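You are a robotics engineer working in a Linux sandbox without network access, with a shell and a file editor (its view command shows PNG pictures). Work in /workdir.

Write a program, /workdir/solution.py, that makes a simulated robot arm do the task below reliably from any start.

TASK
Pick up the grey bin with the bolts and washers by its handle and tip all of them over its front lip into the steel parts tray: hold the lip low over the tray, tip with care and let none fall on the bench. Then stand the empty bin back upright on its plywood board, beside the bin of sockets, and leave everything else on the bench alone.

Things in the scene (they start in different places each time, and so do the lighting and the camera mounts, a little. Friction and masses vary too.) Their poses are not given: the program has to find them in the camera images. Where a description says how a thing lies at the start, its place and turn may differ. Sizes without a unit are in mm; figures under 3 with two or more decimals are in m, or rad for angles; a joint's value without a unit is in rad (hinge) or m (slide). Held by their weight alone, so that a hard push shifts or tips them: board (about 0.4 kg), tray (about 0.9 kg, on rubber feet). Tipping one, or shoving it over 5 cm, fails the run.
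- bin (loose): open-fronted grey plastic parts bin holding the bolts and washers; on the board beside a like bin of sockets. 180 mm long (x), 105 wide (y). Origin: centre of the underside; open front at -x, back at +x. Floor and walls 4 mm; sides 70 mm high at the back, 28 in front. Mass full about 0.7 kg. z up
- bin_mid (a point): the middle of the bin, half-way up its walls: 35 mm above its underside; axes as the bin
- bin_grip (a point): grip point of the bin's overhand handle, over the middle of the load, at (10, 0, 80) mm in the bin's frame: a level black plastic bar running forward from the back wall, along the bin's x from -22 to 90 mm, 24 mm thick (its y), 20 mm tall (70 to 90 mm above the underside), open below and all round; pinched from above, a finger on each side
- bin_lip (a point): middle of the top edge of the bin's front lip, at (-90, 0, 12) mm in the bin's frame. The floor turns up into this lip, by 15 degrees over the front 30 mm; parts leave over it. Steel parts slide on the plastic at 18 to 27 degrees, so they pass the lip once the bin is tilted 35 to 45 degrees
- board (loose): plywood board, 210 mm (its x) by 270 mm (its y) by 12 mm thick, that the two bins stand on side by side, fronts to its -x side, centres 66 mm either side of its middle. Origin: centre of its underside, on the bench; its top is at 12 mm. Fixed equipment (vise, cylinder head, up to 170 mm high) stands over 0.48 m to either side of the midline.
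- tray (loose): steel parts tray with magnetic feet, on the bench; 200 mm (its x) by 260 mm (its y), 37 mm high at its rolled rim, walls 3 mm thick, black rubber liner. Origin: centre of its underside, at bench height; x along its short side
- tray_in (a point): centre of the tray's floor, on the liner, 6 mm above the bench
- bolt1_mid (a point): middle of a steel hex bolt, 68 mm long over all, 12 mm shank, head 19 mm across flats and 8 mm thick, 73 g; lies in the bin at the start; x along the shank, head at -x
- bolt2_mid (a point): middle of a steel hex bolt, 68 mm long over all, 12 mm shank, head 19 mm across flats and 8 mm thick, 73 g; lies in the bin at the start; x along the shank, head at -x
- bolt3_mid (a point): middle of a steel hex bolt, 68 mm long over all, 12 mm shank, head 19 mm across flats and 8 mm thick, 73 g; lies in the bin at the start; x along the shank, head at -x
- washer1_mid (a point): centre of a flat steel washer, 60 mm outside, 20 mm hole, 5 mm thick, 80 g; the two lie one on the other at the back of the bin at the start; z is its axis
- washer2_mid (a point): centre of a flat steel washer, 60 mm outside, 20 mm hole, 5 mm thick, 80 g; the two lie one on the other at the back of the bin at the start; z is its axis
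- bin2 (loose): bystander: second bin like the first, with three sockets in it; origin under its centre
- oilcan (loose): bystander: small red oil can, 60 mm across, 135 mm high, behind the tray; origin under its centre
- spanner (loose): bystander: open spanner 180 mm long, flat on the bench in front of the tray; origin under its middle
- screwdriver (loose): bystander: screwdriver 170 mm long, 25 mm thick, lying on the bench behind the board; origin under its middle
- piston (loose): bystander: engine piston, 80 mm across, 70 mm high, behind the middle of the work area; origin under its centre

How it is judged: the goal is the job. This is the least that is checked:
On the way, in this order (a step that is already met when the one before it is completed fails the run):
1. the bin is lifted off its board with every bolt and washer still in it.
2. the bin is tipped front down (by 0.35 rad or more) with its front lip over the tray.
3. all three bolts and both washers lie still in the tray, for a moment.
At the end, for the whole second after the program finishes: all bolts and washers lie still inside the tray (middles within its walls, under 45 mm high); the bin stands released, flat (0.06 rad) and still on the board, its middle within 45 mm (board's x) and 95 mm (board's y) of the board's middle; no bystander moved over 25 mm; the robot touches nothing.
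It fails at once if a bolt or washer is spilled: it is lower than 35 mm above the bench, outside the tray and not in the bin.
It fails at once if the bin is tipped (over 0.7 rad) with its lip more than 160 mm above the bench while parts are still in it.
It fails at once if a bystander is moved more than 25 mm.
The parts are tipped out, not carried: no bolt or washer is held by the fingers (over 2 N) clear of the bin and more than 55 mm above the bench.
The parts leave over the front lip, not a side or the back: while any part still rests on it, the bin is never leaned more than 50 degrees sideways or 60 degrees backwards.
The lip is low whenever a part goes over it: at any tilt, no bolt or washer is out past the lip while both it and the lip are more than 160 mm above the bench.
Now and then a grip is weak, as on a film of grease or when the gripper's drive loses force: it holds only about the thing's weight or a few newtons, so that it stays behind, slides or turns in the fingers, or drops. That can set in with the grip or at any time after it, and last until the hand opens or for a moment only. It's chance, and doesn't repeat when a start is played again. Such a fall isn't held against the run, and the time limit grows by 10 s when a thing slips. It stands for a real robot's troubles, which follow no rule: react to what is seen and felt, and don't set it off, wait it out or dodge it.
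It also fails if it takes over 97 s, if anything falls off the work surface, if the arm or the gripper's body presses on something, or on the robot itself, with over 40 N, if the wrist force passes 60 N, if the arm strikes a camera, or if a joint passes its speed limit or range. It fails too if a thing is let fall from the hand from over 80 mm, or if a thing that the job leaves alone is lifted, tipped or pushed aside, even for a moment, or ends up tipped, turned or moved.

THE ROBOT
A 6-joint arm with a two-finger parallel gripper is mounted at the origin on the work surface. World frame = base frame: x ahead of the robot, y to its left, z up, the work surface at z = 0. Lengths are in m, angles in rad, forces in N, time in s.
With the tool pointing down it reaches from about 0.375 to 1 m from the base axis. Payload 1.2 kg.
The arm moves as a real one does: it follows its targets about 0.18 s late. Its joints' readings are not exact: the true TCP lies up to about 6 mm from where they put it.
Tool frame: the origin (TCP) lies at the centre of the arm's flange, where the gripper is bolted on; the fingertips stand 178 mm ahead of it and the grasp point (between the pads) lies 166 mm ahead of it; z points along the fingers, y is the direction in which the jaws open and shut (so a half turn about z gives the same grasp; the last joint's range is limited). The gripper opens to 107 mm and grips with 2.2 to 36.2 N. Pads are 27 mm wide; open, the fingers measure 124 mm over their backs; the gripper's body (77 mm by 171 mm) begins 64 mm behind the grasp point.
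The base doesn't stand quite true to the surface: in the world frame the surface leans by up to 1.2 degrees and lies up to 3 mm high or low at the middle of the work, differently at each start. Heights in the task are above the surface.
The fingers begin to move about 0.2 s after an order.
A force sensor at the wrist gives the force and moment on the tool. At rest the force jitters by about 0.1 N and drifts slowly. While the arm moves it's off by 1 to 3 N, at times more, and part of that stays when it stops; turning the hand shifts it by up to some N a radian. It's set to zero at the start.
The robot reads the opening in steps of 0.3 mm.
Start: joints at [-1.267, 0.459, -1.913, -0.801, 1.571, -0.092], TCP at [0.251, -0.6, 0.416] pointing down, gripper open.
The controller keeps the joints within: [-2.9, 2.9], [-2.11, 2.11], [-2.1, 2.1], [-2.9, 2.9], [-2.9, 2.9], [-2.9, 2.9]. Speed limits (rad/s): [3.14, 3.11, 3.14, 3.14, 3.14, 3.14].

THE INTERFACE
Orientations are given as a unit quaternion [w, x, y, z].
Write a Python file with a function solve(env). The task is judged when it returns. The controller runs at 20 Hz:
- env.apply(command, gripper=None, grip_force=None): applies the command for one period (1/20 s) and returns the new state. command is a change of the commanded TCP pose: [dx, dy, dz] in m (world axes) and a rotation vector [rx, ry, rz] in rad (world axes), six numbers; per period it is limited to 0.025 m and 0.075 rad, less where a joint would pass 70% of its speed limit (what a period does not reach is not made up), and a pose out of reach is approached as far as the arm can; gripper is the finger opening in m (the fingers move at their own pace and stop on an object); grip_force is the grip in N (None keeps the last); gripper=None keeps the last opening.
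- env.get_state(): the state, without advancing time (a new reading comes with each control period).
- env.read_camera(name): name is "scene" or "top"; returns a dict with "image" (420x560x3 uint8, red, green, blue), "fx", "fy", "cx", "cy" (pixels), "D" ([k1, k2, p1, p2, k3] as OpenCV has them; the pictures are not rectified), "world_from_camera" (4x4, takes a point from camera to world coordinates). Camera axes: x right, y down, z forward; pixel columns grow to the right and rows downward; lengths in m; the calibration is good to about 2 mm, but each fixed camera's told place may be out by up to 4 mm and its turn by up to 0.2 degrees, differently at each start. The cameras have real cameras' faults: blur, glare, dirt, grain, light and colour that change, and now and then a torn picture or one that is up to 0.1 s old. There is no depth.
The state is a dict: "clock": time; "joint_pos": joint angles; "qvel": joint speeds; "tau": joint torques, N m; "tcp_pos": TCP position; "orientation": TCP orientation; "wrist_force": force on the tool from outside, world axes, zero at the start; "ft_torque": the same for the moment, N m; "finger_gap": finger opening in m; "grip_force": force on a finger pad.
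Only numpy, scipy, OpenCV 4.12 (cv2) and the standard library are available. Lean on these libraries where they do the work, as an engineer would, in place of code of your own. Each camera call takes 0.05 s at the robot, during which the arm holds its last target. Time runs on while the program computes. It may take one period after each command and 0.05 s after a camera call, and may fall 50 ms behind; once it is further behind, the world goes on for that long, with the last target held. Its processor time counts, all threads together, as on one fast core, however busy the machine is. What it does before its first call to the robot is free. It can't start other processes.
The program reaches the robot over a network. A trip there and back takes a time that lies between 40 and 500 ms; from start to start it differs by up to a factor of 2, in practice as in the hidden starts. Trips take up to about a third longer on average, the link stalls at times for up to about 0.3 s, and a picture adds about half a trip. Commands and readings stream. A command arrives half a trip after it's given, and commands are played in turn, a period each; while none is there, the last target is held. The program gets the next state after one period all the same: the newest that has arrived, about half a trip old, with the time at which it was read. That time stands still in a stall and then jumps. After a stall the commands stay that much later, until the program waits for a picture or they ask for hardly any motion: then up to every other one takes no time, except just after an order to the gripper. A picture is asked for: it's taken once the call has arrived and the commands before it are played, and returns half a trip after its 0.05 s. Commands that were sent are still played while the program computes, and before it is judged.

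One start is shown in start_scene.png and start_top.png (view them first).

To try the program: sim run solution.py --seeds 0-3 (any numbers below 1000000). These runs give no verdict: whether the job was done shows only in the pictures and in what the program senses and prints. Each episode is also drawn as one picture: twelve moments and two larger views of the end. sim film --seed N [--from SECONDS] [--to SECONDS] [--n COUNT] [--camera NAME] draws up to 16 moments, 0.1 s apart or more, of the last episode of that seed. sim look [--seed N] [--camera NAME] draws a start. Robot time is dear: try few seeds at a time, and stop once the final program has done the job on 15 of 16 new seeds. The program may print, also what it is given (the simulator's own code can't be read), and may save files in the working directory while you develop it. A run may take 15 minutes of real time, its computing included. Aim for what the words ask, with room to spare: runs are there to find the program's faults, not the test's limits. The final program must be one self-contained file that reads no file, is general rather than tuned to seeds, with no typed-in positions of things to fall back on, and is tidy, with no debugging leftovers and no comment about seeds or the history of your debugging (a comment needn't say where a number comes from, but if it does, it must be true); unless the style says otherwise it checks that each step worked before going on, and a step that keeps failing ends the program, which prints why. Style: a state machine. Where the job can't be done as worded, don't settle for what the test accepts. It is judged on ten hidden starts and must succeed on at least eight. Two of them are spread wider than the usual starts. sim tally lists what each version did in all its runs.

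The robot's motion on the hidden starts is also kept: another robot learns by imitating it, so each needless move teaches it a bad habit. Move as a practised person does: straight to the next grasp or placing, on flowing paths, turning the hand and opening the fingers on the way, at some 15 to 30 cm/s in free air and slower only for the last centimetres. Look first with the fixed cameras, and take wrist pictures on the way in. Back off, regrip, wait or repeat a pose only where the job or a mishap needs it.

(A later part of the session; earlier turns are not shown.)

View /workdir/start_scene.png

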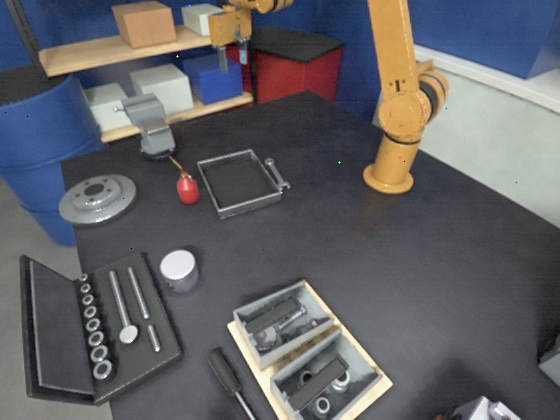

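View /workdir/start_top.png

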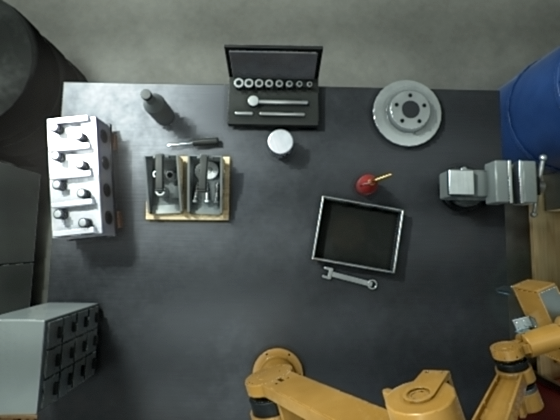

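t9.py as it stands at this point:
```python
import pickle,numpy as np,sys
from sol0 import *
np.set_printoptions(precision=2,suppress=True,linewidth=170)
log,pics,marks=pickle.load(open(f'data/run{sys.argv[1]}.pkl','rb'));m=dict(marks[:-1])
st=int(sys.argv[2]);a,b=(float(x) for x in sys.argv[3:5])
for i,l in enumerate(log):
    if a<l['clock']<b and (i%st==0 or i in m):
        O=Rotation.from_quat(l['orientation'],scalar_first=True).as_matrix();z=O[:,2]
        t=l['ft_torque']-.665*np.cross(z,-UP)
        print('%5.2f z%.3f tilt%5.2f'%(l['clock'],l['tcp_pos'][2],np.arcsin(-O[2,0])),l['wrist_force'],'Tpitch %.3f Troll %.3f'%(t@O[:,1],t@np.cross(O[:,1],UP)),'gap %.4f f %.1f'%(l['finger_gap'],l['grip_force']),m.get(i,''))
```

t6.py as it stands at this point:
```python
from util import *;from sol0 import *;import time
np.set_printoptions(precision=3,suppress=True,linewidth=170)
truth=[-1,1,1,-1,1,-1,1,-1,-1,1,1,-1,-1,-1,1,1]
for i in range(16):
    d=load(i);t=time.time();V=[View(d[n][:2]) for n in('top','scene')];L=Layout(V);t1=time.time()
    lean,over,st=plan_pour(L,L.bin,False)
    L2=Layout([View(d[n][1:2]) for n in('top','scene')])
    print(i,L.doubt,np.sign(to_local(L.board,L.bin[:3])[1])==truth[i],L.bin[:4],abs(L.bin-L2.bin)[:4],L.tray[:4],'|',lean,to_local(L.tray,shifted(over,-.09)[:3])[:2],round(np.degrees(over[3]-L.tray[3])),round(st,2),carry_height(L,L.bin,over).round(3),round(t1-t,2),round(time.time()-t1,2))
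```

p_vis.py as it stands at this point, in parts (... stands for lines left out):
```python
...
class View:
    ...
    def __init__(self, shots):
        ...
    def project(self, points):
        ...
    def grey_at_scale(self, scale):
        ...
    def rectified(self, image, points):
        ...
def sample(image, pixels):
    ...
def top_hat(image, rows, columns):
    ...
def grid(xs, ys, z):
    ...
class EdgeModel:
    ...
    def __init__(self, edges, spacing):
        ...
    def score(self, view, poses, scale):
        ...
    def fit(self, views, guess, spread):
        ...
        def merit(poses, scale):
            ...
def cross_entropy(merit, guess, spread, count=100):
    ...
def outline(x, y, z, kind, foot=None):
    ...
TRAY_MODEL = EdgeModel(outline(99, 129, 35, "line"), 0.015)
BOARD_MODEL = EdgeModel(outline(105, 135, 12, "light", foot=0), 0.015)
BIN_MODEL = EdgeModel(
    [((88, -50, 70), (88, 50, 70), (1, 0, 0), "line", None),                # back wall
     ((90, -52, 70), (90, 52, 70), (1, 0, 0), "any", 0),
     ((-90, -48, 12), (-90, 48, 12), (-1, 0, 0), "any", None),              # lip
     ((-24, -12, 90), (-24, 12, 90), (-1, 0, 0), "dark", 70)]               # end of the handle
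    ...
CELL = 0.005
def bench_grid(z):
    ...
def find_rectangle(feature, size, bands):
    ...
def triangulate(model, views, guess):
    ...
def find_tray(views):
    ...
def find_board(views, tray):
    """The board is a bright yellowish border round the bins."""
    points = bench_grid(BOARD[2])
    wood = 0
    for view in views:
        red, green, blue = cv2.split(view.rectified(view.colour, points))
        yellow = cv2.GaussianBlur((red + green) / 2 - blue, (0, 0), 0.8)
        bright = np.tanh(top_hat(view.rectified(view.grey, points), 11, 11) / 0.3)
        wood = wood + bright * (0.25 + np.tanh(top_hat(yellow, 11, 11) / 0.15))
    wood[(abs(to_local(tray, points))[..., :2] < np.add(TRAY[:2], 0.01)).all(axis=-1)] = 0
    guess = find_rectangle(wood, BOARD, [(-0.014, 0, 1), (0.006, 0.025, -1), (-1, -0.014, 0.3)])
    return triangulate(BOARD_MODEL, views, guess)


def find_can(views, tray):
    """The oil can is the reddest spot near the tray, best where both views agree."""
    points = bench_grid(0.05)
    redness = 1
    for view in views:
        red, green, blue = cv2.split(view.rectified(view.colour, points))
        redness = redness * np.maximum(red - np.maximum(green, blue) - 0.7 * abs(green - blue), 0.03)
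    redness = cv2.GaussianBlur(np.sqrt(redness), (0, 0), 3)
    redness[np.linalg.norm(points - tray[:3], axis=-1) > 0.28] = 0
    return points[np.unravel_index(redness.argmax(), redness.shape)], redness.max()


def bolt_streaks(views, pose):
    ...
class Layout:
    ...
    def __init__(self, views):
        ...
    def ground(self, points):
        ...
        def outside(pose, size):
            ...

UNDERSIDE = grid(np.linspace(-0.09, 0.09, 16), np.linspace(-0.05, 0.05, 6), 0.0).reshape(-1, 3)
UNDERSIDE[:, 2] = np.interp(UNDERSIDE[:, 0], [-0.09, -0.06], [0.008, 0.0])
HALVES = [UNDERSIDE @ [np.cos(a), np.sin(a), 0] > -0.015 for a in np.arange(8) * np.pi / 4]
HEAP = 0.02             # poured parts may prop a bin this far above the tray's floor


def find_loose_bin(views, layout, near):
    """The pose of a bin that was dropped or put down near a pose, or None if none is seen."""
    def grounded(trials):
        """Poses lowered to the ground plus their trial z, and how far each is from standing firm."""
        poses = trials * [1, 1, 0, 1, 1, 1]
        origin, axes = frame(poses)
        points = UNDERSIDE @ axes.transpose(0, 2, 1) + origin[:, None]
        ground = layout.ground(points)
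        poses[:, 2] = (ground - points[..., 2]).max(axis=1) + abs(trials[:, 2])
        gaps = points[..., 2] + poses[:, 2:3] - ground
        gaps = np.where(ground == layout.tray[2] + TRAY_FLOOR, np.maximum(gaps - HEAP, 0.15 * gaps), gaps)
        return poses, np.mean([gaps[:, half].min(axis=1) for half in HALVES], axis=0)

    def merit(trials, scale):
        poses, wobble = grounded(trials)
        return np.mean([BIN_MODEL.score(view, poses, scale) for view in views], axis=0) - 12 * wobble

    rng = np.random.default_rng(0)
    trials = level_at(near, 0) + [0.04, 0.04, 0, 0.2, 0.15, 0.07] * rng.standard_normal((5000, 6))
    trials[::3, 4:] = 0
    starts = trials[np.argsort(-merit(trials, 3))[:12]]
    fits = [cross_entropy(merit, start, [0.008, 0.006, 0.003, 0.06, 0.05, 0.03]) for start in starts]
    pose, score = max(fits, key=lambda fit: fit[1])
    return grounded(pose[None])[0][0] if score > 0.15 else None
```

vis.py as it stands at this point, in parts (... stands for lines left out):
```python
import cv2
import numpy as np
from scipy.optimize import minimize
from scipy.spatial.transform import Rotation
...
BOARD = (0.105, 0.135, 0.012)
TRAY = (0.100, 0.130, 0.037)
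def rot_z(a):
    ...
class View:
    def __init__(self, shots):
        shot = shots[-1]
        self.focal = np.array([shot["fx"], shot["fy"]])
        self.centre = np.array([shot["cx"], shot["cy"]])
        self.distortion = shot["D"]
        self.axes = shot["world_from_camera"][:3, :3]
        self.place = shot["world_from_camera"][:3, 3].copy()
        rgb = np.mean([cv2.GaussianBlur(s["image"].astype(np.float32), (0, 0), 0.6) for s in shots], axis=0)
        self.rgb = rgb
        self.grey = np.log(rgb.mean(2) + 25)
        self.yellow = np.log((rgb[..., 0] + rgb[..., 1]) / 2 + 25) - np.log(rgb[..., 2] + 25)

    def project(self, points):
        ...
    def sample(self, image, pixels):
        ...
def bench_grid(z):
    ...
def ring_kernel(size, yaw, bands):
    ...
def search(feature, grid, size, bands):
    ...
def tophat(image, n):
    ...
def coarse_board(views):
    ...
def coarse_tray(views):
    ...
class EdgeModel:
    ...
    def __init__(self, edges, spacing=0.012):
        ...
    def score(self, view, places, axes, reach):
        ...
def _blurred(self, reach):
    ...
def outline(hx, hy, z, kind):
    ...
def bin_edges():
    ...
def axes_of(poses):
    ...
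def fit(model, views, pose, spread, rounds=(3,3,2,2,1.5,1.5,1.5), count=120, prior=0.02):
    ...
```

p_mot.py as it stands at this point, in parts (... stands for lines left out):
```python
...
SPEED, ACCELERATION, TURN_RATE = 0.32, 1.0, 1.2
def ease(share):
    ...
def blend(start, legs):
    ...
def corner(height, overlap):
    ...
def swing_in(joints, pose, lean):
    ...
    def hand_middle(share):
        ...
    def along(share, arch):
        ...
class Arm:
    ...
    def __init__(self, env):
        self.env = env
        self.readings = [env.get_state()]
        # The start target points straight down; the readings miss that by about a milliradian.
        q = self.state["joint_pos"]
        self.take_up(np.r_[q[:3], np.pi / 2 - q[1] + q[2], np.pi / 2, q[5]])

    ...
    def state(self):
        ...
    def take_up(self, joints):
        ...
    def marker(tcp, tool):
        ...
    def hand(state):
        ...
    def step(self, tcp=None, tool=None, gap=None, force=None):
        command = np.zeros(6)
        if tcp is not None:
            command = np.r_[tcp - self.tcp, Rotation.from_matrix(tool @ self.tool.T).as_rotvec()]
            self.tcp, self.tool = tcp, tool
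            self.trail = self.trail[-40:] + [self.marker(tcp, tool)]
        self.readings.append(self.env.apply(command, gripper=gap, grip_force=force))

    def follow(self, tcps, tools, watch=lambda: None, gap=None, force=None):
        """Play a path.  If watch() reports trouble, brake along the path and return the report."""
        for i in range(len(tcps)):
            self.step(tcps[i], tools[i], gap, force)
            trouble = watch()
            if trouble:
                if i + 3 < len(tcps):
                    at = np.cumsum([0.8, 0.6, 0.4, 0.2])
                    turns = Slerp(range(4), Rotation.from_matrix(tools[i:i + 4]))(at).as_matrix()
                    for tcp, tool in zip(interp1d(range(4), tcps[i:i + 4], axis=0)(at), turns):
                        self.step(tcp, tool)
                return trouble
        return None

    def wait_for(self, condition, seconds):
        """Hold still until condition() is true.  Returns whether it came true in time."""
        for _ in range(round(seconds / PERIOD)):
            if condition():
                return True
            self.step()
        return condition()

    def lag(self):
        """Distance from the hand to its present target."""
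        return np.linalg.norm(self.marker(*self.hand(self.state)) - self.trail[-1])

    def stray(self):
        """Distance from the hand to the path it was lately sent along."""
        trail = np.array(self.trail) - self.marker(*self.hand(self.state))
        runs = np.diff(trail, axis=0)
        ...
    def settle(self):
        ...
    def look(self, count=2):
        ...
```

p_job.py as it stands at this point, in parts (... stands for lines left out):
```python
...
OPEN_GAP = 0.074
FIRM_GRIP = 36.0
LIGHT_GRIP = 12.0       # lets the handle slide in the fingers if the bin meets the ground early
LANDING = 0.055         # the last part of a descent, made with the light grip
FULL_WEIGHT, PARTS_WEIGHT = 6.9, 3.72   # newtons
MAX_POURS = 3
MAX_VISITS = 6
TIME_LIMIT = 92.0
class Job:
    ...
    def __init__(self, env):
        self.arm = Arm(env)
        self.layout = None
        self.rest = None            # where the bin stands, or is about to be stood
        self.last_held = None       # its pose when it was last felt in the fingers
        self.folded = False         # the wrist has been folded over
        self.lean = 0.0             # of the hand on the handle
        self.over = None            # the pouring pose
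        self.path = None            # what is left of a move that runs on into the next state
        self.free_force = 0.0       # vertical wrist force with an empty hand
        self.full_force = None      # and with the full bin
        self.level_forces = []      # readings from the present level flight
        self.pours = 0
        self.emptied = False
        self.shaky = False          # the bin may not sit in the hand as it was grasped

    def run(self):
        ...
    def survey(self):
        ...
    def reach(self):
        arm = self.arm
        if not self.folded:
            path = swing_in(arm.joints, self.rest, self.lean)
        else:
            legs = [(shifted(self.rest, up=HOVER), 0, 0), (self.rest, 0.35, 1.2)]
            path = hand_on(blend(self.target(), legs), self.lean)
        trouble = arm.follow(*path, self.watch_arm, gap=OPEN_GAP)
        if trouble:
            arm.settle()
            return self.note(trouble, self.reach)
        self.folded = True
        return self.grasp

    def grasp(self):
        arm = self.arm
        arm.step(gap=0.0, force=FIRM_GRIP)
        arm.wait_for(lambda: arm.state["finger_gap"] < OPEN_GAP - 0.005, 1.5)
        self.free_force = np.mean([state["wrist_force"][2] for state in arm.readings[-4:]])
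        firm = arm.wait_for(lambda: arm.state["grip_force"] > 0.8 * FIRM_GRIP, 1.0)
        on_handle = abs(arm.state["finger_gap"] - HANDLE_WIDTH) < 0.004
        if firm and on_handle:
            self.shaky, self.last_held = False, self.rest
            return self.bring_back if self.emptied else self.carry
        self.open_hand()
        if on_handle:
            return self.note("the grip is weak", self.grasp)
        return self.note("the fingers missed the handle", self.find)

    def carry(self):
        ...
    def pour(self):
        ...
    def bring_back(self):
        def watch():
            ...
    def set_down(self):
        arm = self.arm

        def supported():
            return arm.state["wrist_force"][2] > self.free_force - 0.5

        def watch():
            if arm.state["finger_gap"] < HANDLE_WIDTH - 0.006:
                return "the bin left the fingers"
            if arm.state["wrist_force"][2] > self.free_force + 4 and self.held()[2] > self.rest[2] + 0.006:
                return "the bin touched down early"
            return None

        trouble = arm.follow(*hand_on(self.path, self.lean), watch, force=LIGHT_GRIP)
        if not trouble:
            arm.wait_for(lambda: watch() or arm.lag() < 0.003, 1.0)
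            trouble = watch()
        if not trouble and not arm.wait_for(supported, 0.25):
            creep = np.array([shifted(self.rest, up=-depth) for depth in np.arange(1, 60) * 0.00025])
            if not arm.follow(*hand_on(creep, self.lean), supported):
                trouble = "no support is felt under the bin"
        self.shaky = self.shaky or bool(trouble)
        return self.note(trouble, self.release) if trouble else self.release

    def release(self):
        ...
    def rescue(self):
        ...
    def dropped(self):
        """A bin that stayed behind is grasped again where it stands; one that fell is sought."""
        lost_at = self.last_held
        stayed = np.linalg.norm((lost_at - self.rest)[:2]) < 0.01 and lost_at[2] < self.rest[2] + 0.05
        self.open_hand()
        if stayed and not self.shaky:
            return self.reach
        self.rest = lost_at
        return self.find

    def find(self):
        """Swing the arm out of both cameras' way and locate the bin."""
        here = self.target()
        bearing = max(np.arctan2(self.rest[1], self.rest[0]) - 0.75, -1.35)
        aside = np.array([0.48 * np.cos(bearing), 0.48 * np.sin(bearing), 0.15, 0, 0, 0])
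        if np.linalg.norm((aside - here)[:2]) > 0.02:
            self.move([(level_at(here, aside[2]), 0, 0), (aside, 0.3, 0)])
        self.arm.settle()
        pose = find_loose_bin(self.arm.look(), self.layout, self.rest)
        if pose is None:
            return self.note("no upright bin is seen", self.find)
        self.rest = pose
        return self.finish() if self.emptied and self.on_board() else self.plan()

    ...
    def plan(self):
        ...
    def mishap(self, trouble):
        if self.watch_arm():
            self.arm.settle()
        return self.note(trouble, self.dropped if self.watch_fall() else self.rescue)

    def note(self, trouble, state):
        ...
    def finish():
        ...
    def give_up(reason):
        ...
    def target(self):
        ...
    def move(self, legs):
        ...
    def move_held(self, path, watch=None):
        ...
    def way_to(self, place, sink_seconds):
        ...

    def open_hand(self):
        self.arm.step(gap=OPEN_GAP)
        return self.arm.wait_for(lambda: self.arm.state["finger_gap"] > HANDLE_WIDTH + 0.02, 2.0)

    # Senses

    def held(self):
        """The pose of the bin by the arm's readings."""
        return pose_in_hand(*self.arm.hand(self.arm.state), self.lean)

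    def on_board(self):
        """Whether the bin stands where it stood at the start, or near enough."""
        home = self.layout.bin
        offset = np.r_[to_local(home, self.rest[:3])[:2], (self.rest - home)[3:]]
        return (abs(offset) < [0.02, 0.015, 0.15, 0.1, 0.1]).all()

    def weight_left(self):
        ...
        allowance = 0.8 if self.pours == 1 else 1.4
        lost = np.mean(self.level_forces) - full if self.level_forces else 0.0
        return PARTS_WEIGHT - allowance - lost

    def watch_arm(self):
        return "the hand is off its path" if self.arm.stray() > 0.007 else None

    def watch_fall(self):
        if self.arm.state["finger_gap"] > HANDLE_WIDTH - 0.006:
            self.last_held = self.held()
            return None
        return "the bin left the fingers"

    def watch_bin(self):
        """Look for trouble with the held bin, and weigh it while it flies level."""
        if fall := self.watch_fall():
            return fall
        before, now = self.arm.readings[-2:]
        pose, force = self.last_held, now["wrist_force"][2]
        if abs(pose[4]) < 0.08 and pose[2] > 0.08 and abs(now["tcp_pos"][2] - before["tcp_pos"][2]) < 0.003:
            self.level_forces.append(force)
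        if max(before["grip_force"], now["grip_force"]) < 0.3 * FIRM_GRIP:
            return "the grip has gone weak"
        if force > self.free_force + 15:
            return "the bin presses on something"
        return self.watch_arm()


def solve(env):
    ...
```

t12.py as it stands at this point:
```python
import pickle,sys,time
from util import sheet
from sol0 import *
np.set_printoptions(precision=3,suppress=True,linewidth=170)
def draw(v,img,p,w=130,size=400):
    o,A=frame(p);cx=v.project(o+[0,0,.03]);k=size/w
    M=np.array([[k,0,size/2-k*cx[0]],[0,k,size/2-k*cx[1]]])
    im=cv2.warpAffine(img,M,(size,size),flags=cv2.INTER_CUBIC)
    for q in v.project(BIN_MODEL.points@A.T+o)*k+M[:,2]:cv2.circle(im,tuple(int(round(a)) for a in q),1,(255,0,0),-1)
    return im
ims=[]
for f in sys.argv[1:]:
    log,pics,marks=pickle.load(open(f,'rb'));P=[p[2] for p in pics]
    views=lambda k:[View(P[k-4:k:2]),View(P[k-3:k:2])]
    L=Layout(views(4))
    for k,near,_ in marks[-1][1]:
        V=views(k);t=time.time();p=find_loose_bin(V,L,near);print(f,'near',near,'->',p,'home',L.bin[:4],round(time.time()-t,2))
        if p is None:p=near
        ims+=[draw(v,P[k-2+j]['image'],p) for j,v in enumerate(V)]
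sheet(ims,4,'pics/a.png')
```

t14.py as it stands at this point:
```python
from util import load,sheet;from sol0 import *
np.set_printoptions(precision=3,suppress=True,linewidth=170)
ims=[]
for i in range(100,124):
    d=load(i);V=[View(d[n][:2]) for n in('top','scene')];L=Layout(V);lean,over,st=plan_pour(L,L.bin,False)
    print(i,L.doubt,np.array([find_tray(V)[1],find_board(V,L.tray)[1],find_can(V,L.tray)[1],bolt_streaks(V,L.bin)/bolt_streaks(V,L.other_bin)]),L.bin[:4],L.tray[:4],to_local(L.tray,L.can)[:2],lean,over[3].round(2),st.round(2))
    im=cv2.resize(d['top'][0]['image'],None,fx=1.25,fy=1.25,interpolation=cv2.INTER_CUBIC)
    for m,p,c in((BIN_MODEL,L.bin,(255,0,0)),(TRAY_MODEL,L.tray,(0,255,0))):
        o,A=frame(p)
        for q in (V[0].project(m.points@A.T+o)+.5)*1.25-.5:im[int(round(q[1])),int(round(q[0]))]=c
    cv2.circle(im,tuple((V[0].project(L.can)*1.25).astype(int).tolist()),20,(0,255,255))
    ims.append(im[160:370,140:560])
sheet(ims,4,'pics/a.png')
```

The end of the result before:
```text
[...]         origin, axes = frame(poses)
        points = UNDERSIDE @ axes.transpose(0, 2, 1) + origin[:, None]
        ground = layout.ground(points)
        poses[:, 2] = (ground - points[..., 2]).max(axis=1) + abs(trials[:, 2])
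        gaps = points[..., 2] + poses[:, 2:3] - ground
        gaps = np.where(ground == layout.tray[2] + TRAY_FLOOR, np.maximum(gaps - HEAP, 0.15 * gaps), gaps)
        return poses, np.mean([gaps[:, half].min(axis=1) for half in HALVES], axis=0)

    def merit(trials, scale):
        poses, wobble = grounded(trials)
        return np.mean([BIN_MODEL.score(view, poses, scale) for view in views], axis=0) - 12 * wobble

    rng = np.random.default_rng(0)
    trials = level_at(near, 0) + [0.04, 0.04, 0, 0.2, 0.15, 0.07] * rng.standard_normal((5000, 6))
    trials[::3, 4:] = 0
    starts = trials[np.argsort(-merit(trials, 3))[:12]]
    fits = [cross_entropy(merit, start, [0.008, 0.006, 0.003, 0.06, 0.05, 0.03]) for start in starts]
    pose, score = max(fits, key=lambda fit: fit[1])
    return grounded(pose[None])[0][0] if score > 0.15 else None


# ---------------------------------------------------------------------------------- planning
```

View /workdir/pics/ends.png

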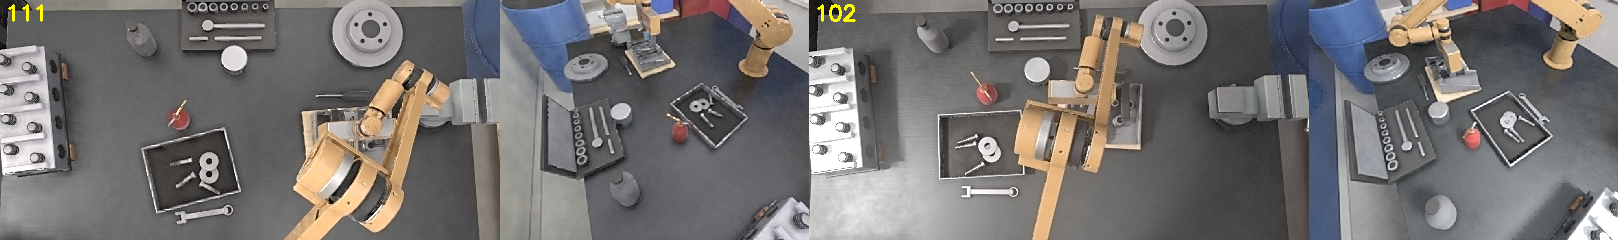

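```bash
cd /workdir; python3 t9.py 102 1 14.7 17; sim film --seed 102 --from 14.8 --to 16.5 --n 12; cp data/run111.pkl drops/c111.pkl; python3 t12.py drops/c111.pkl;  python3 t9.py 111 2 21.9 23.8; python3 t9.py 111 2 31 32.3
```

View /workdir/pics/a.png

```text
14.75 z0.343 tilt 0.00 [-0.33  0.55 -2.33] Tpitch 0.053 Troll 0.021 gap 0.0237 f 36.0 
14.80 z0.343 tilt 0.00 [ 0.74  0.36 -1.85] Tpitch 0.048 Troll 0.010 gap 0.0237 f 36.0 INJ
14.85 z0.343 tilt 0.00 [ 0.63  0.17 -2.15] Tpitch 0.044 Troll 0.013 gap 0.0237 f 36.0 
14.90 z0.343 tilt 0.00 [ 0.08 -0.43 -2.69] Tpitch 0.042 Troll 0.006 gap 0.0237 f 36.0 
14.95 z0.343 tilt 0.00 [ 0.19 -0.79 -3.69] Tpitch 0.036 Troll 0.020 gap 0.0237 f 36.0 
15.00 z0.343 tilt 0.00 [ 0.99 -0.08 -3.34] Tpitch 0.038 Troll 0.007 gap 0.0237 f 36.0 
15.05 z0.342 tilt 0.00 [ 1.35 -0.03 -2.54] Tpitch 0.035 Troll 0.002 gap 0.0237 f 36.0 
15.10 z0.342 tilt 0.00 [ 0.74  0.49 -3.33] Tpitch 0.020 Troll 0.007 gap 0.0237 f 36.0 
15.14 z0.342 tilt 0.00 [ 0.23  0.6  -2.93] Tpitch 0.033 Troll -0.000 gap 0.0237 f 36.0 
15.20 z0.342 tilt 0.00 [ 1.02 -0.15 -2.53] Tpitch 0.024 Troll -0.003 gap 0.0237 f 36.0 
15.24 z0.341 tilt 0.00 [0.11 0.21 0.44] Tpitch 0.010 Troll -0.001 gap 0.0271 f 0.0 set_down
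15.29 z0.340 tilt 0.00 [0.32 0.34 0.41] Tpitch 0.007 Troll 0.000 gap 0.0351 f 0.0 
15.35 z0.338 tilt 0.00 [ 0.19 -0.41  0.61] Tpitch 0.001 Troll -0.002 gap 0.0449 f 0.0 
15.39 z0.336 tilt 0.00 [ 0.18 -0.57  0.71] Tpitch 0.018 Troll 0.005 gap 0.0480 f 0.0 
15.44 z0.333 tilt 0.00 [0.08 0.21 0.64] Tpitch 0.020 Troll -0.010 gap 0.0494 f 0.0 
15.50 z0.328 tilt 0.00 [-0.38  0.03  0.33] Tpitch 0.031 Troll -0.001 gap 0.0498 f 0.0 
15.54 z0.325 tilt 0.00 [ 0.29 -0.28  0.39] Tpitch 0.004 Troll 0.003 gap 0.0466 f 0.0 
15.60 z0.319 tilt 0.00 [0.59 0.17 0.48] Tpitch 0.004 Troll 0.010 gap 0.0369 f 0.0 
15.64 z0.315 tilt 0.00 [ 0.87  0.68 -0.03] Tpitch 0.013 Troll 0.013 gap 0.0289 f 0.0 
15.70 z0.308 tilt 0.00 [ 0.38  0.89 -0.2 ] Tpitch 0.021 Troll 0.019 gap 0.0171 f 0.0 
15.74 z0.303 tilt 0.00 [ 0.75  0.53 -0.31] Tpitch 0.012 Troll 0.014 gap 0.0084 f 0.0 
15.80 z0.297 tilt 0.00 [ 0.65  0.2  -0.24] Tpitch 0.020 Troll 0.008 gap 0.0024 f 0.0 
15.85 z0.291 tilt-0.00 [ 0.55 -0.12 -0.27] Tpitch 0.022 Troll 0.010 gap 0.0007 f 0.0 
15.90 z0.286 tilt-0.00 [0.83 0.11 0.39] Tpitch 0.012 Troll 0.014 gap 0.0003 f 0.0 
15.95 z0.281 tilt-0.00 [0.42 0.19 0.41] Tpitch 0.013 Troll 0.012 gap 0.0003 f 0.0 release
16.00 z0.276 tilt-0.00 [0.64 0.27 0.12] Tpitch 0.010 Troll 0.013 gap 0.0003 f 0.0 
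16.05 z0.273 tilt-0.00 [ 5.99 -0.68 26.67] Tpitch -1.261 Troll -0.267 gap 0.0003 f 13.1 
16.10 z0.273 tilt-0.00 [ 1.82  0.41 34.53] Tpitch -0.174 Troll -0.161 gap 0.0003 f 17.3 
16.14 z0.273 tilt-0.00 [ 2.32  0.4  41.26] Tpitch -0.288 Troll -0.175 gap 0.0003 f 20.6 
16.20 z0.273 tilt-0.00 [ 1.05  0.91 47.28] Tpitch -0.041 Troll -0.135 gap 0.0003 f 23.6 
16.25 z0.273 tilt-0.00 [ 0.66  1.12 50.89] Tpitch 0.066 Troll -0.131 gap 0.0003 f 25.4 
16.30 z0.273 tilt-0.00 [-0.23  1.39 52.23] Tpitch 0.247 Troll -0.103 gap 0.0003 f 26.1 
16.35 z0.273 tilt-0.00 [-0.74  1.51 53.15] Tpitch 0.352 Troll -0.088 gap 0.0003 f 26.5 
16.40 z0.273 tilt-0.00 [-1.62 14.85 54.63] Tpitch 0.738 Troll 2.490 gap 0.0049 f 27.1 
picture: /workdir/pics/part_2_102.png
drops/c111.pkl near [ 0.462  0.025  0.049 -1.21   0.261  0.001] -> [ 0.476  0.009  0.064 -1.35  -0.326 -0.029] home [ 0.5   -0.28   0.011  0.042] 0.82
drops/c111.pkl near [ 0.5   -0.28   0.011  0.042  0.     0.   ] -> [ 0.504 -0.258  0.011  0.059  0.001 -0.018] home [ 0.5   -0.28   0.011  0.042] 0.82
21.98 z0.314 tilt-0.33 [-2.4   0.23  0.34] Tpitch 0.014 Troll 0.036 gap 0.0741 f 0.0 
22.08 z0.300 tilt-0.33 [-2.55  0.08 -0.26] Tpitch 0.016 Troll 0.030 gap 0.0741 f 0.0 
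22.19 z0.287 tilt-0.33 [-2.67  0.44  0.24] Tpitch 0.014 Troll 0.028 gap 0.0741 f 0.0 
22.29 z0.276 tilt-0.33 [-3.1   0.22 -0.26] Tpitch 0.007 Troll 0.039 gap 0.0741 f 0.0 
22.34 z0.272 tilt-0.33 [-2.81  0.56 -0.2 ] Tpitch -0.002 Troll 0.034 gap 0.0741 f 0.0 grasp
22.39 z0.269 tilt-0.33 [-2.65  0.75 -0.53] Tpitch 0.006 Troll 0.029 gap 0.0741 f 0.0 
22.48 z0.264 tilt-0.33 [-2.31  0.43 -0.29] Tpitch 0.007 Troll 0.034 gap 0.0741 f 0.0 
22.58 z0.263 tilt-0.33 [-2.42  0.29  0.32] Tpitch 0.003 Troll 0.044 gap 0.0741 f 0.0 
22.69 z0.262 tilt-0.33 [-2.56  0.33  0.36] Tpitch 0.014 Troll 0.043 gap 0.0640 f 0.0 
22.79 z0.262 tilt-0.33 [-2.5   0.28  0.45] Tpitch 0.013 Troll 0.035 gap 0.0445 f 0.0 
22.89 z0.262 tilt-0.33 [-5.78 -3.42  5.38] Tpitch -0.289 Troll -0.050 gap 0.0240 f 23.6 
22.98 z0.262 tilt-0.33 [-2.11 -1.94  3.28] Tpitch -0.196 Troll 0.308 gap 0.0240 f 36.0 carry
23.09 z0.262 tilt-0.33 [-2.16 -1.94  3.24] Tpitch -0.205 Troll 0.303 gap 0.0240 f 36.0 
23.19 z0.262 tilt-0.33 [-1.97 -1.5   3.7 ] Tpitch -0.104 Troll 0.357 gap 0.0240 f 36.0 
23.29 z0.262 tilt-0.32 [-1.63  0.05 -2.04] Tpitch 0.082 Troll 0.402 gap 0.0240 f 35.9 
23.39 z0.266 tilt-0.30 [-2.43 -0.38 -7.82] Tpitch -0.509 Troll 0.054 gap 0.0240 f 35.9 
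23.49 z0.275 tilt-0.27 [-2.41 -0.14 -6.74] Tpitch -0.378 Troll 0.047 gap 0.0240 f 35.9 
23.59 z0.286 tilt-0.23 [-2.58  0.01 -7.29] Tpitch -0.291 Troll 0.078 gap 0.0240 f 35.9 
23.69 z0.298 tilt-0.18 [-2.69 -0.31 -7.01] Tpitch -0.200 Troll 0.072 gap 0.0240 f 35.9 
23.79 z0.310 tilt-0.13 [-2.88  0.59 -6.72] Tpitch -0.115 Troll 0.055 gap 0.0240 f 35.9 
31.08 z0.322 tilt-0.00 [-1.18 -1.68 -3.11] Tpitch 0.040 Troll 0.008 gap 0.0240 f 12.0 
31.18 z0.312 tilt-0.00 [-0.71 -1.33 -2.71] Tpitch 0.026 Troll 0.014 gap 0.0240 f 12.0 
31.29 z0.301 tilt-0.00 [-1.53 -1.27 -3.04] Tpitch 0.052 Troll 0.026 gap 0.0240 f 12.0 
31.39 z0.289 tilt-0.00 [-1.38 -1.39 -3.21] Tpitch 0.052 Troll 0.038 gap 0.0240 f 12.0 
31.49 z0.279 tilt-0.00 [-1.66 -1.29 -2.67] Tpitch 0.046 Troll 0.034 gap 0.0240 f 12.0 
31.58 z0.270 tilt-0.00 [-1.83 -1.88 -2.9 ] Tpitch 0.052 Troll 0.038 gap 0.0240 f 12.0 
31.69 z0.262 tilt-0.00 [-3.39 -0.82  0.97] Tpitch 0.150 Troll -0.066 gap 0.0240 f 12.0 
31.79 z0.260 tilt-0.00 [-2.39 -0.93 21.02] Tpitch 0.115 Troll -0.057 gap 0.0240 f 12.0 release
31.88 z0.260 tilt-0.00 [-2.93 -0.53 25.63] Tpitch 0.206 Troll 0.024 gap 0.0240 f 12.0 
31.99 z0.259 tilt-0.00 [-3.84  0.29 25.97] Tpitch 0.377 Troll 0.243 gap 0.0240 f 12.0 
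32.09 z0.258 tilt-0.00 [-2.   -1.39  2.82] Tpitch 0.017 Troll 0.064 gap 0.0247 f 0.0 
32.19 z0.254 tilt 0.00 [-1.6  -1.67 -0.14] Tpitch -0.007 Troll 0.044 gap 0.0400 f 0.0 
32.29 z0.252 tilt 0.00 [-1.5  -1.33  0.11] Tpitch -0.006 Troll 0.032 gap 0.0606 f 0.0 find
```

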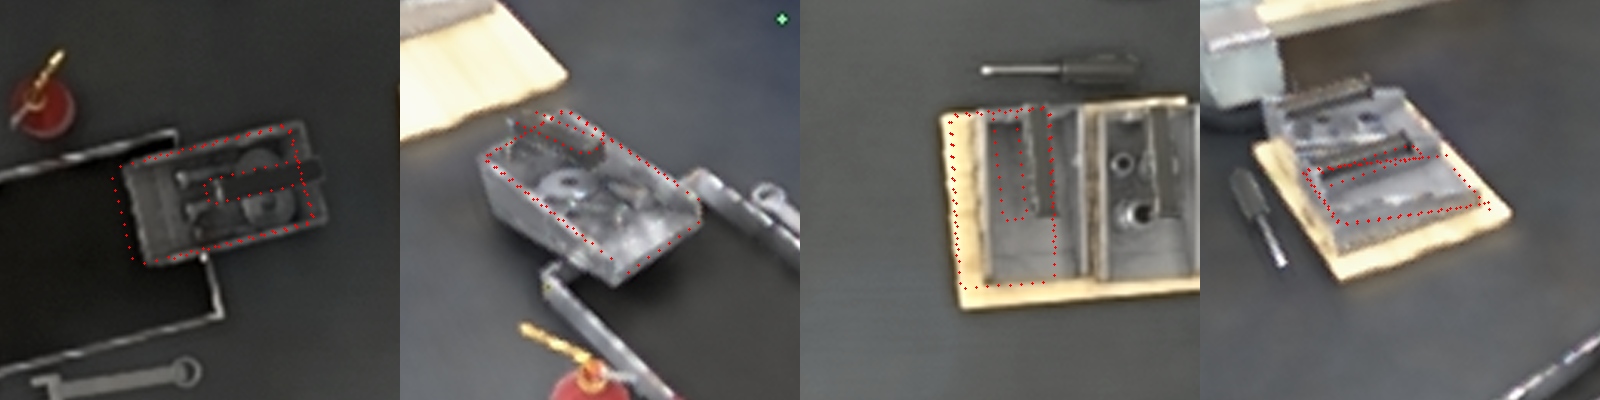

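```bash
cd /workdir; cat > t15.py <<'E'
import pickle
from sol0 import *
np.set_printoptions(precision=3,suppress=True,linewidth=170)
log,pics,marks=pickle.load(open('drops/c111.pkl','rb'));P=[p[2] for p in pics]
views=lambda k:[View(P[k-4:k:2]),View(P[k-3:k:2])]
L=Layout(views(4))
for j,g in((1,np.array([.5,-.284,.011,.04,0,0])),(1,np.array([ 0.504,-0.258,0.011,0.059,0,0])),(0,np.array([0.476,0.009,0.064,-1.35,-0.326,-0.029])),(0,np.array([0.478,0.0,0.06,-1.35,-0.3,0]))):
    V=views(marks[-1][1][j][0])
    p,s=BIN_MODEL.fit(V,g,[.004,.004,.002,.03,.02*(j==0),0]);print(p,s,[[BIN_MODEL.score(v,p[None],sc).round(2)[0] for v in V] for sc in(3,1.5)])
    for v in V:
        o,A=frame(p);c=v.rectified(v.colour,(UNDERSIDE@A.T+o)[None])[0];y=(c[:,0]+c[:,1])/2-c[:,2];print('   ',np.percentile(y,[10,50,80,95]))
E
python3 t15.py
```

```text
[ 0.503 -0.288  0.012  0.053  0.     0.   ] 0.30765432 [[np.float32(0.35), np.float32(0.31)], [np.float32(0.3), np.float32(0.32)]]
    [0.024 0.046 0.251 0.297]
    [-0.028  0.003  0.177  0.209]
[ 0.504 -0.258  0.011  0.057  0.     0.   ] 0.32609966 [[np.float32(0.51), np.float32(0.25)], [np.float32(0.37), np.float32(0.28)]]
    [0.03  0.121 0.292 0.331]
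    [-0.022  0.114  0.155  0.227]
[ 0.476  0.009  0.064 -1.346 -0.33  -0.029] 0.4676984 [[np.float32(0.49), np.float32(0.55)], [np.float32(0.48), np.float32(0.46)]]
    [-0.004  0.025  0.04   0.062]
    [-0.043 -0.027 -0.011  0.008]
[ 0.478  0.002  0.06  -1.34  -0.309  0.   ] 0.45855474 [[np.float32(0.51), np.float32(0.53)], [np.float32(0.5), np.float32(0.42)]]
    [-0.006  0.02   0.038  0.058]
    [-0.044 -0.027 -0.016  0.006]
```

```bash
cd /workdir; python3 - <<'E'
def sub(f,*pairs):
    s=open(f).read()
    for a,b in pairs:
        assert a in s,(f,a); s=s.replace(a,b)
    open(f,'w').write(s)
s=open('p_vis.py').read()
a=s.index('    def merit(trials, scale):\n        poses, wobble');b=s.index('    starts = trials')
s=s[:a]+'''    def merit(trials, scale):
        """Edges should match, the bin should stand firm, and no plywood should show within it."""
        poses, wobble = grounded(trials)
        origin, axes = frame(poses)
        inside = INSIDE @ axes.transpose(0, 2, 1) + origin[:, None]
        seen = [BIN_MODEL.score(view, poses, scale) - 0.8 * view.rectified(wood, inside).mean(axis=1)
                for view, wood in zip(views, woods)]
        aside = to_local(near, poses[:, :3])[:, 1] / spread[1]
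        return np.mean(seen, axis=0) - 12 * wobble - 0.01 * aside ** 2

    # A bin that was put down is still between where the fingers were; one that fell may not be.
    spread = np.array([0.04, 0.03, 0, 0.2, 0.15, 0.07] if fell else [0.03, 0.006, 0, 0.05, 0.1, 0.05])
    woods = [np.clip((view.yellow - np.median(view.yellow) - 0.1) / 0.1, 0, 1) for view in views]
    trials = spread * np.random.default_rng(0).standard_normal((5000, 6))
    trials[:, :3] = turned(rot("z", near[3]), trials[:, :3])
    trials[::3, 4:] = 0
    trials += level_at(near, 0)
'''+s[b:]
open('p_vis.py','w').write(s)
sub('p_vis.py',("layout, near):","layout, near, fell):"),
("HEAP = ","INSIDE = grid(np.linspace(-0.075, 0.075, 6), np.linspace(-0.042, 0.042, 5), 0.02).reshape(-1, 3)\nHEAP = "),
("        self.grey = np.log","        self.yellow = cv2.GaussianBlur(self.colour[..., :2].mean(axis=2) - self.colour[..., 2], (0, 0), 0.8)\n        self.grey = np.log"),
('''        red, green, blue = cv2.split(view.rectified(view.colour, points))
        yellow = cv2.GaussianBlur((red + green) / 2 - blue, (0, 0), 0.8)
''','''        yellow = cv2.GaussianBlur(view.rectified(view.yellow, points), (0, 0), 0.6)
'''))
s=open('p_mot.py').read()
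a=s.index('    def follow');b=s.index('    def wait_for')
s=s[:a]+'''    def follow(self, tcps, tools, watch=lambda: None, gap=None, force=None):
        """Play a path.  If watch() reports trouble, break off and return the report."""
        for i in range(len(tcps)):
            self.step(tcps[i], tools[i], gap, force)
            if trouble := watch():
                self.ahead = tcps[i:i + 4], tools[i:i + 4]
                return trouble
        return None

    def brake(self):
        """Slow to a stop along the path that was broken off."""
        tcps, tools = self.ahead
        if len(tcps) == 4:
            at = np.cumsum([0.8, 0.6, 0.4, 0.2])
            turns = Slerp(range(4), Rotation.from_matrix(tools))(at).as_matrix()
            for tcp, tool in zip(interp1d(range(4), tcps, axis=0)(at), turns):
                self.step(tcp, tool)

    def recoil(self):
        """Take back a descent that the arm has not made yet, and a little more."""
        height = self.state["tcp_pos"][2] + 0.015
        while self.tcp[2] < height - 0.001:
            self.step(self.tcp + min(height - self.tcp[2], 0.02) * UP, self.tool)

'''+s[b:]
s=s.replace("        # The start target points","        self.ahead = [], []         # the next targets of a path that was broken off\n        # The start target points")
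open('p_mot.py','w').write(s)
sub('p_job.py',
('''        arm = self.arm
        if not self.folded:''','''        arm = self.arm

        def bumped():
            return arm.state["wrist_force"][2] > arm.readings[-8:][0]["wrist_force"][2] + 8

        if not self.folded:'''),
("(self.rest, 0.35, 1.2)]","(self.rest, 0.25, 1.8)]"),
('''        trouble = arm.follow(*path, self.watch_arm, gap=OPEN_GAP)
        if trouble:
            arm.settle()
            return self.note(trouble, self.reach)
        self.folded = True
        return self.grasp
''','''        trouble = arm.follow(*path, lambda: bumped() or self.watch_arm(), gap=OPEN_GAP)
        if trouble and not bumped():
            arm.brake()
            arm.settle()
            return self.note(trouble, self.reach)
        self.folded = True
        if trouble:
            arm.recoil()
            return self.note("the fingers hit something", self.find)
        return self.grasp
'''),
('''            if arm.state["finger_gap"] < HANDLE_WIDTH - 0.006:
                return "the bin left the fingers"
            if arm.state["wrist_force"][2] > self.free_force + 4 and self.held()[2] > self.rest[2] + 0.006:
''','''            if fall := self.watch_fall():
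                return fall
            pressing = arm.state["wrist_force"][2] > self.free_force + 4
            if pressing and self.last_held[2] > self.rest[2] + 0.006:
'''),
('''        self.shaky = self.shaky or bool(trouble)
''','''        self.shaky = self.shaky or bool(trouble)
        if fall := self.watch_fall():
            return self.note(fall, self.dropped)
'''),
('''        lost_at = self.last_held
''','''        self.arm.recoil()
        lost_at = self.last_held
'''),
("        self.rest = lost_at\n","        self.rest, self.fell = lost_at, True\n"),
("self.layout, self.rest)\n        if pose is None","self.layout, self.rest, self.fell)\n        if pose is None"),
("            self.shaky, self.last_held = False, self.rest\n","            self.shaky, self.fell, self.last_held = False, False, self.rest\n"),
("as it was grasped\n","as it was grasped\n        self.fell = False           # it has fallen since it was last grasped\n"),
('''        if self.watch_arm():
            self.arm.settle()
        return self.note(trouble, self.dropped if self.watch_fall() else self.rescue)
''','''        if self.watch_fall():
            return self.note(trouble, self.dropped)
        self.arm.brake()
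        if self.watch_arm():
            self.arm.settle()
        return self.note(trouble, self.rescue)
'''),
('''    def held(self):
        """The pose of the bin by the arm's readings."""
        return pose_in_hand(*self.arm.hand(self.arm.state), self.lean)

''',''),("self.last_held = self.held()","self.last_held = pose_in_hand(*self.arm.hand(self.arm.state), self.lean)"),
("    def watch_fall(self):\n",'    def watch_fall(self):\n        """Report a fall, or else note where the bin is by the arm\'s readings."""\n'))
s=open('t12.py').read().replace("p=find_loose_bin(V,L,near);","p=find_loose_bin(V,L,near,True);print(find_loose_bin(V,L,near,False));").replace("sheet(ims,4","sheet(ims,6").replace("size=400","size=300");open('t12.py','w').write(s)
E
cat p_head.py p_vis.py p_plan.py p_mot.py p_job.py > sol0.py; python3 t12.py drops/*; python3 t14.py | cut -c1-75;python3 t6.py | cut -c1-45; python3 t12.py drops/* >/dev/null
```

View /workdir/pics/a.png

```text
[ 0.532  0.205  0.012  0.024  0.004 -0.   ]
drops/a3.pkl near [0.544 0.207 0.012 0.031 0.    0.   ] -> [0.531 0.205 0.012 0.025 0.003 0.   ] home [0.544 0.208 0.012 0.03 ] 1.75
[ 0.497 -0.072  0.025 -0.194 -0.046 -0.005]
drops/a4.pkl near [ 0.512 -0.075  0.013 -0.177  0.     0.   ] -> [ 0.497 -0.072  0.022 -0.192 -0.03  -0.006] home [ 0.512 -0.076  0.016 -0.174] 1.77
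[ 0.506 -0.073  0.031 -0.197 -0.083  0.   ]
drops/a4.pkl near [ 0.512 -0.075  0.013 -0.177  0.     0.   ] -> [ 0.509 -0.075  0.02  -0.199 -0.018  0.   ] home [ 0.512 -0.076  0.016 -0.174] 1.71
[ 0.506 -0.073  0.031 -0.197 -0.081 -0.001]
drops/a4.pkl near [ 0.512 -0.075  0.013 -0.177  0.     0.   ] -> [ 0.506 -0.072  0.031 -0.199 -0.08  -0.002] home [ 0.512 -0.076  0.016 -0.174] 1.73
[ 0.473  0.186  0.022 -1.208  0.215 -0.137]
drops/b13.pkl near [ 0.473  0.17   0.043 -1.128  0.417  0.   ] -> [ 0.476  0.181  0.014 -1.161  0.291 -0.11 ] home [ 0.488 -0.369  0.013  0.195] 1.7
[ 0.561 -0.379  0.053 -1.434 -0.301  0.002]
drops/b14.pkl near [ 0.562 -0.326  0.039 -1.586  0.813  0.002] -> [ 0.562 -0.387  0.047 -1.407 -0.253  0.016] home [0.528 0.353 0.012 0.235] 1.71
[ 0.534  0.294  0.016 -1.781 -0.04   0.015]
drops/b15.pkl near [ 0.531  0.291  0.015 -1.784  0.     0.   ] -> [ 0.534  0.295  0.016 -1.781 -0.041  0.012] home [ 0.559 -0.108  0.011 -0.015] 1.67
[ 0.485 -0.019  0.061 -1.131 -0.252  0.079]
drops/b5.pkl near [ 0.472 -0.008  0.071 -1.235  0.171 -0.001] -> [ 0.486 -0.019  0.061 -1.141 -0.255  0.081] home [ 0.592 -0.293  0.013 -0.088] 1.65
[ 0.478 -0.004  0.05  -1.318 -0.228 -0.017]
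drops/c111.pkl near [ 0.462  0.025  0.049 -1.21   0.261  0.001] -> [ 0.474  0.013  0.069 -1.353 -0.373 -0.051] home [ 0.5   -0.28   0.011  0.042] 1.7
[ 0.506 -0.289  0.01   0.066  0.011 -0.005]
drops/c111.pkl near [ 0.5   -0.28   0.011  0.042  0.     0.   ] -> [ 0.506 -0.289  0.011  0.061  0.003 -0.007] home [ 0.5   -0.28   0.011  0.042] 1.67
100 None [0.855 0.874 0.433 6.119] [ 0.524 -0.288  0.011 -0.181] [ 0.533  0
101 None [ 0.87   0.81   0.401 11.9  ] [0.532 0.279 0.011 0.036] [ 0.543 -0
102 None [0.842 0.834 0.4   4.903] [ 0.595 -0.099  0.013 -0.066] [0.5   0.2
103 None [0.744 0.776 0.373 8.744] [0.552 0.04  0.015 0.128] [ 0.471 -0.335
104 None [ 0.808  0.859  0.52  13.926] [ 0.505 -0.318  0.009 -0.138] [ 0.57
105 None [0.755 0.812 0.34  4.02 ] [ 0.482 -0.174  0.017 -0.025] [0.461 0.2
106 None [0.888 0.637 0.583 5.456] [0.595 0.211 0.013 0.016] [ 0.451 -0.335
107 None [0.889 0.832 0.461 6.687] [ 0.461 -0.316  0.011  0.051] [ 0.431  0
108 None [ 0.874  0.77   0.396 10.122] [ 0.548 -0.323  0.012 -0.082] [0.458
109 None [0.762 0.464 0.429 5.687] [ 0.582  0.195  0.011 -0.06 ] [ 0.401 -0
110 None [0.687 0.78  0.222 3.737] [ 0.495 -0.432  0.007  0.176] [ 0.444  0
111 None [0.798 0.795 0.374 5.742] [ 0.5   -0.28   0.011  0.042] [ 0.421  0
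112 None [ 0.823  0.759  0.372 11.648] [ 0.541 -0.249  0.015 -0.165] [ 0.50
113 None [0.805 0.791 0.423 5.961] [ 0.491 -0.271  0.013  0.03 ] [ 0.424  0
114 None [0.82  0.84  0.441 5.993] [0.532 0.213 0.01  0.063] [ 0.432 -0.232
115 None [0.738 0.62  0.417 6.386] [0.52  0.311 0.013 0.121] [ 0.413 -0.28 
116 None [0.613 0.708 0.162 2.474] [ 0.54  -0.16   0.012  0.191] [0.529 0.3
117 None [0.85  0.778 0.423 6.779] [ 0.508 -0.347  0.012 -0.101] [ 0.44   0
118 None [0.701 0.651 0.281 5.378] [ 0.488  0.32   0.013 -0.108] [ 0.563 -0
119 None [0.749 0.782 0.433 6.364] [ 0.504 -0.142  0.014 -0.169] [ 0.478  0
120 None [0.854 0.807 0.3   5.456] [ 0.577 -0.155  0.01   0.057] [ 0.446  0
121 None [0.765 0.85  0.282 4.195] [ 0.506 -0.115  0.01   0.058] [ 0.477  0
122 None [0.578 0.76  0.165 5.86 ] [ 0.552 -0.108  0.01  -0.116] [ 0.588  0
123 None [ 0.674  0.592  0.308 10.109] [ 0.564  0.334  0.014 -0.11 ] [ 0.56
0 None True [ 0.493 -0.376  0.013 -0.188] [0.
1 None True [0.523 0.356 0.014 0.17 ] [0. 0. 
2 None True [ 0.5   -0.176  0.01  -0.16 ] [0.
3 None True [0.544 0.208 0.012 0.03 ] [0.    
4 None True [ 0.512 -0.076  0.016 -0.174] [0.
5 None True [ 0.592 -0.293  0.013 -0.088] [0.
6 None True [ 0.536 -0.08   0.012 -0.091] [0.
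7 None True [ 0.52   0.218  0.014 -0.137] [0.
8 None True [ 0.51  -0.351  0.01   0.085] [0.
9 None True [0.535 0.355 0.013 0.075] [0.    
10 None True [ 0.521 -0.173  0.012 -0.14 ] [0
11 None True [ 0.529  0.042  0.011 -0.071] [0
12 None True [ 0.498  0.117  0.013 -0.16 ] [0
13 None True [ 0.488 -0.369  0.013  0.195] [0
14 None True [0.528 0.353 0.012 0.235] [0.   
15 None True [ 0.559 -0.108  0.011 -0.015] [0
```

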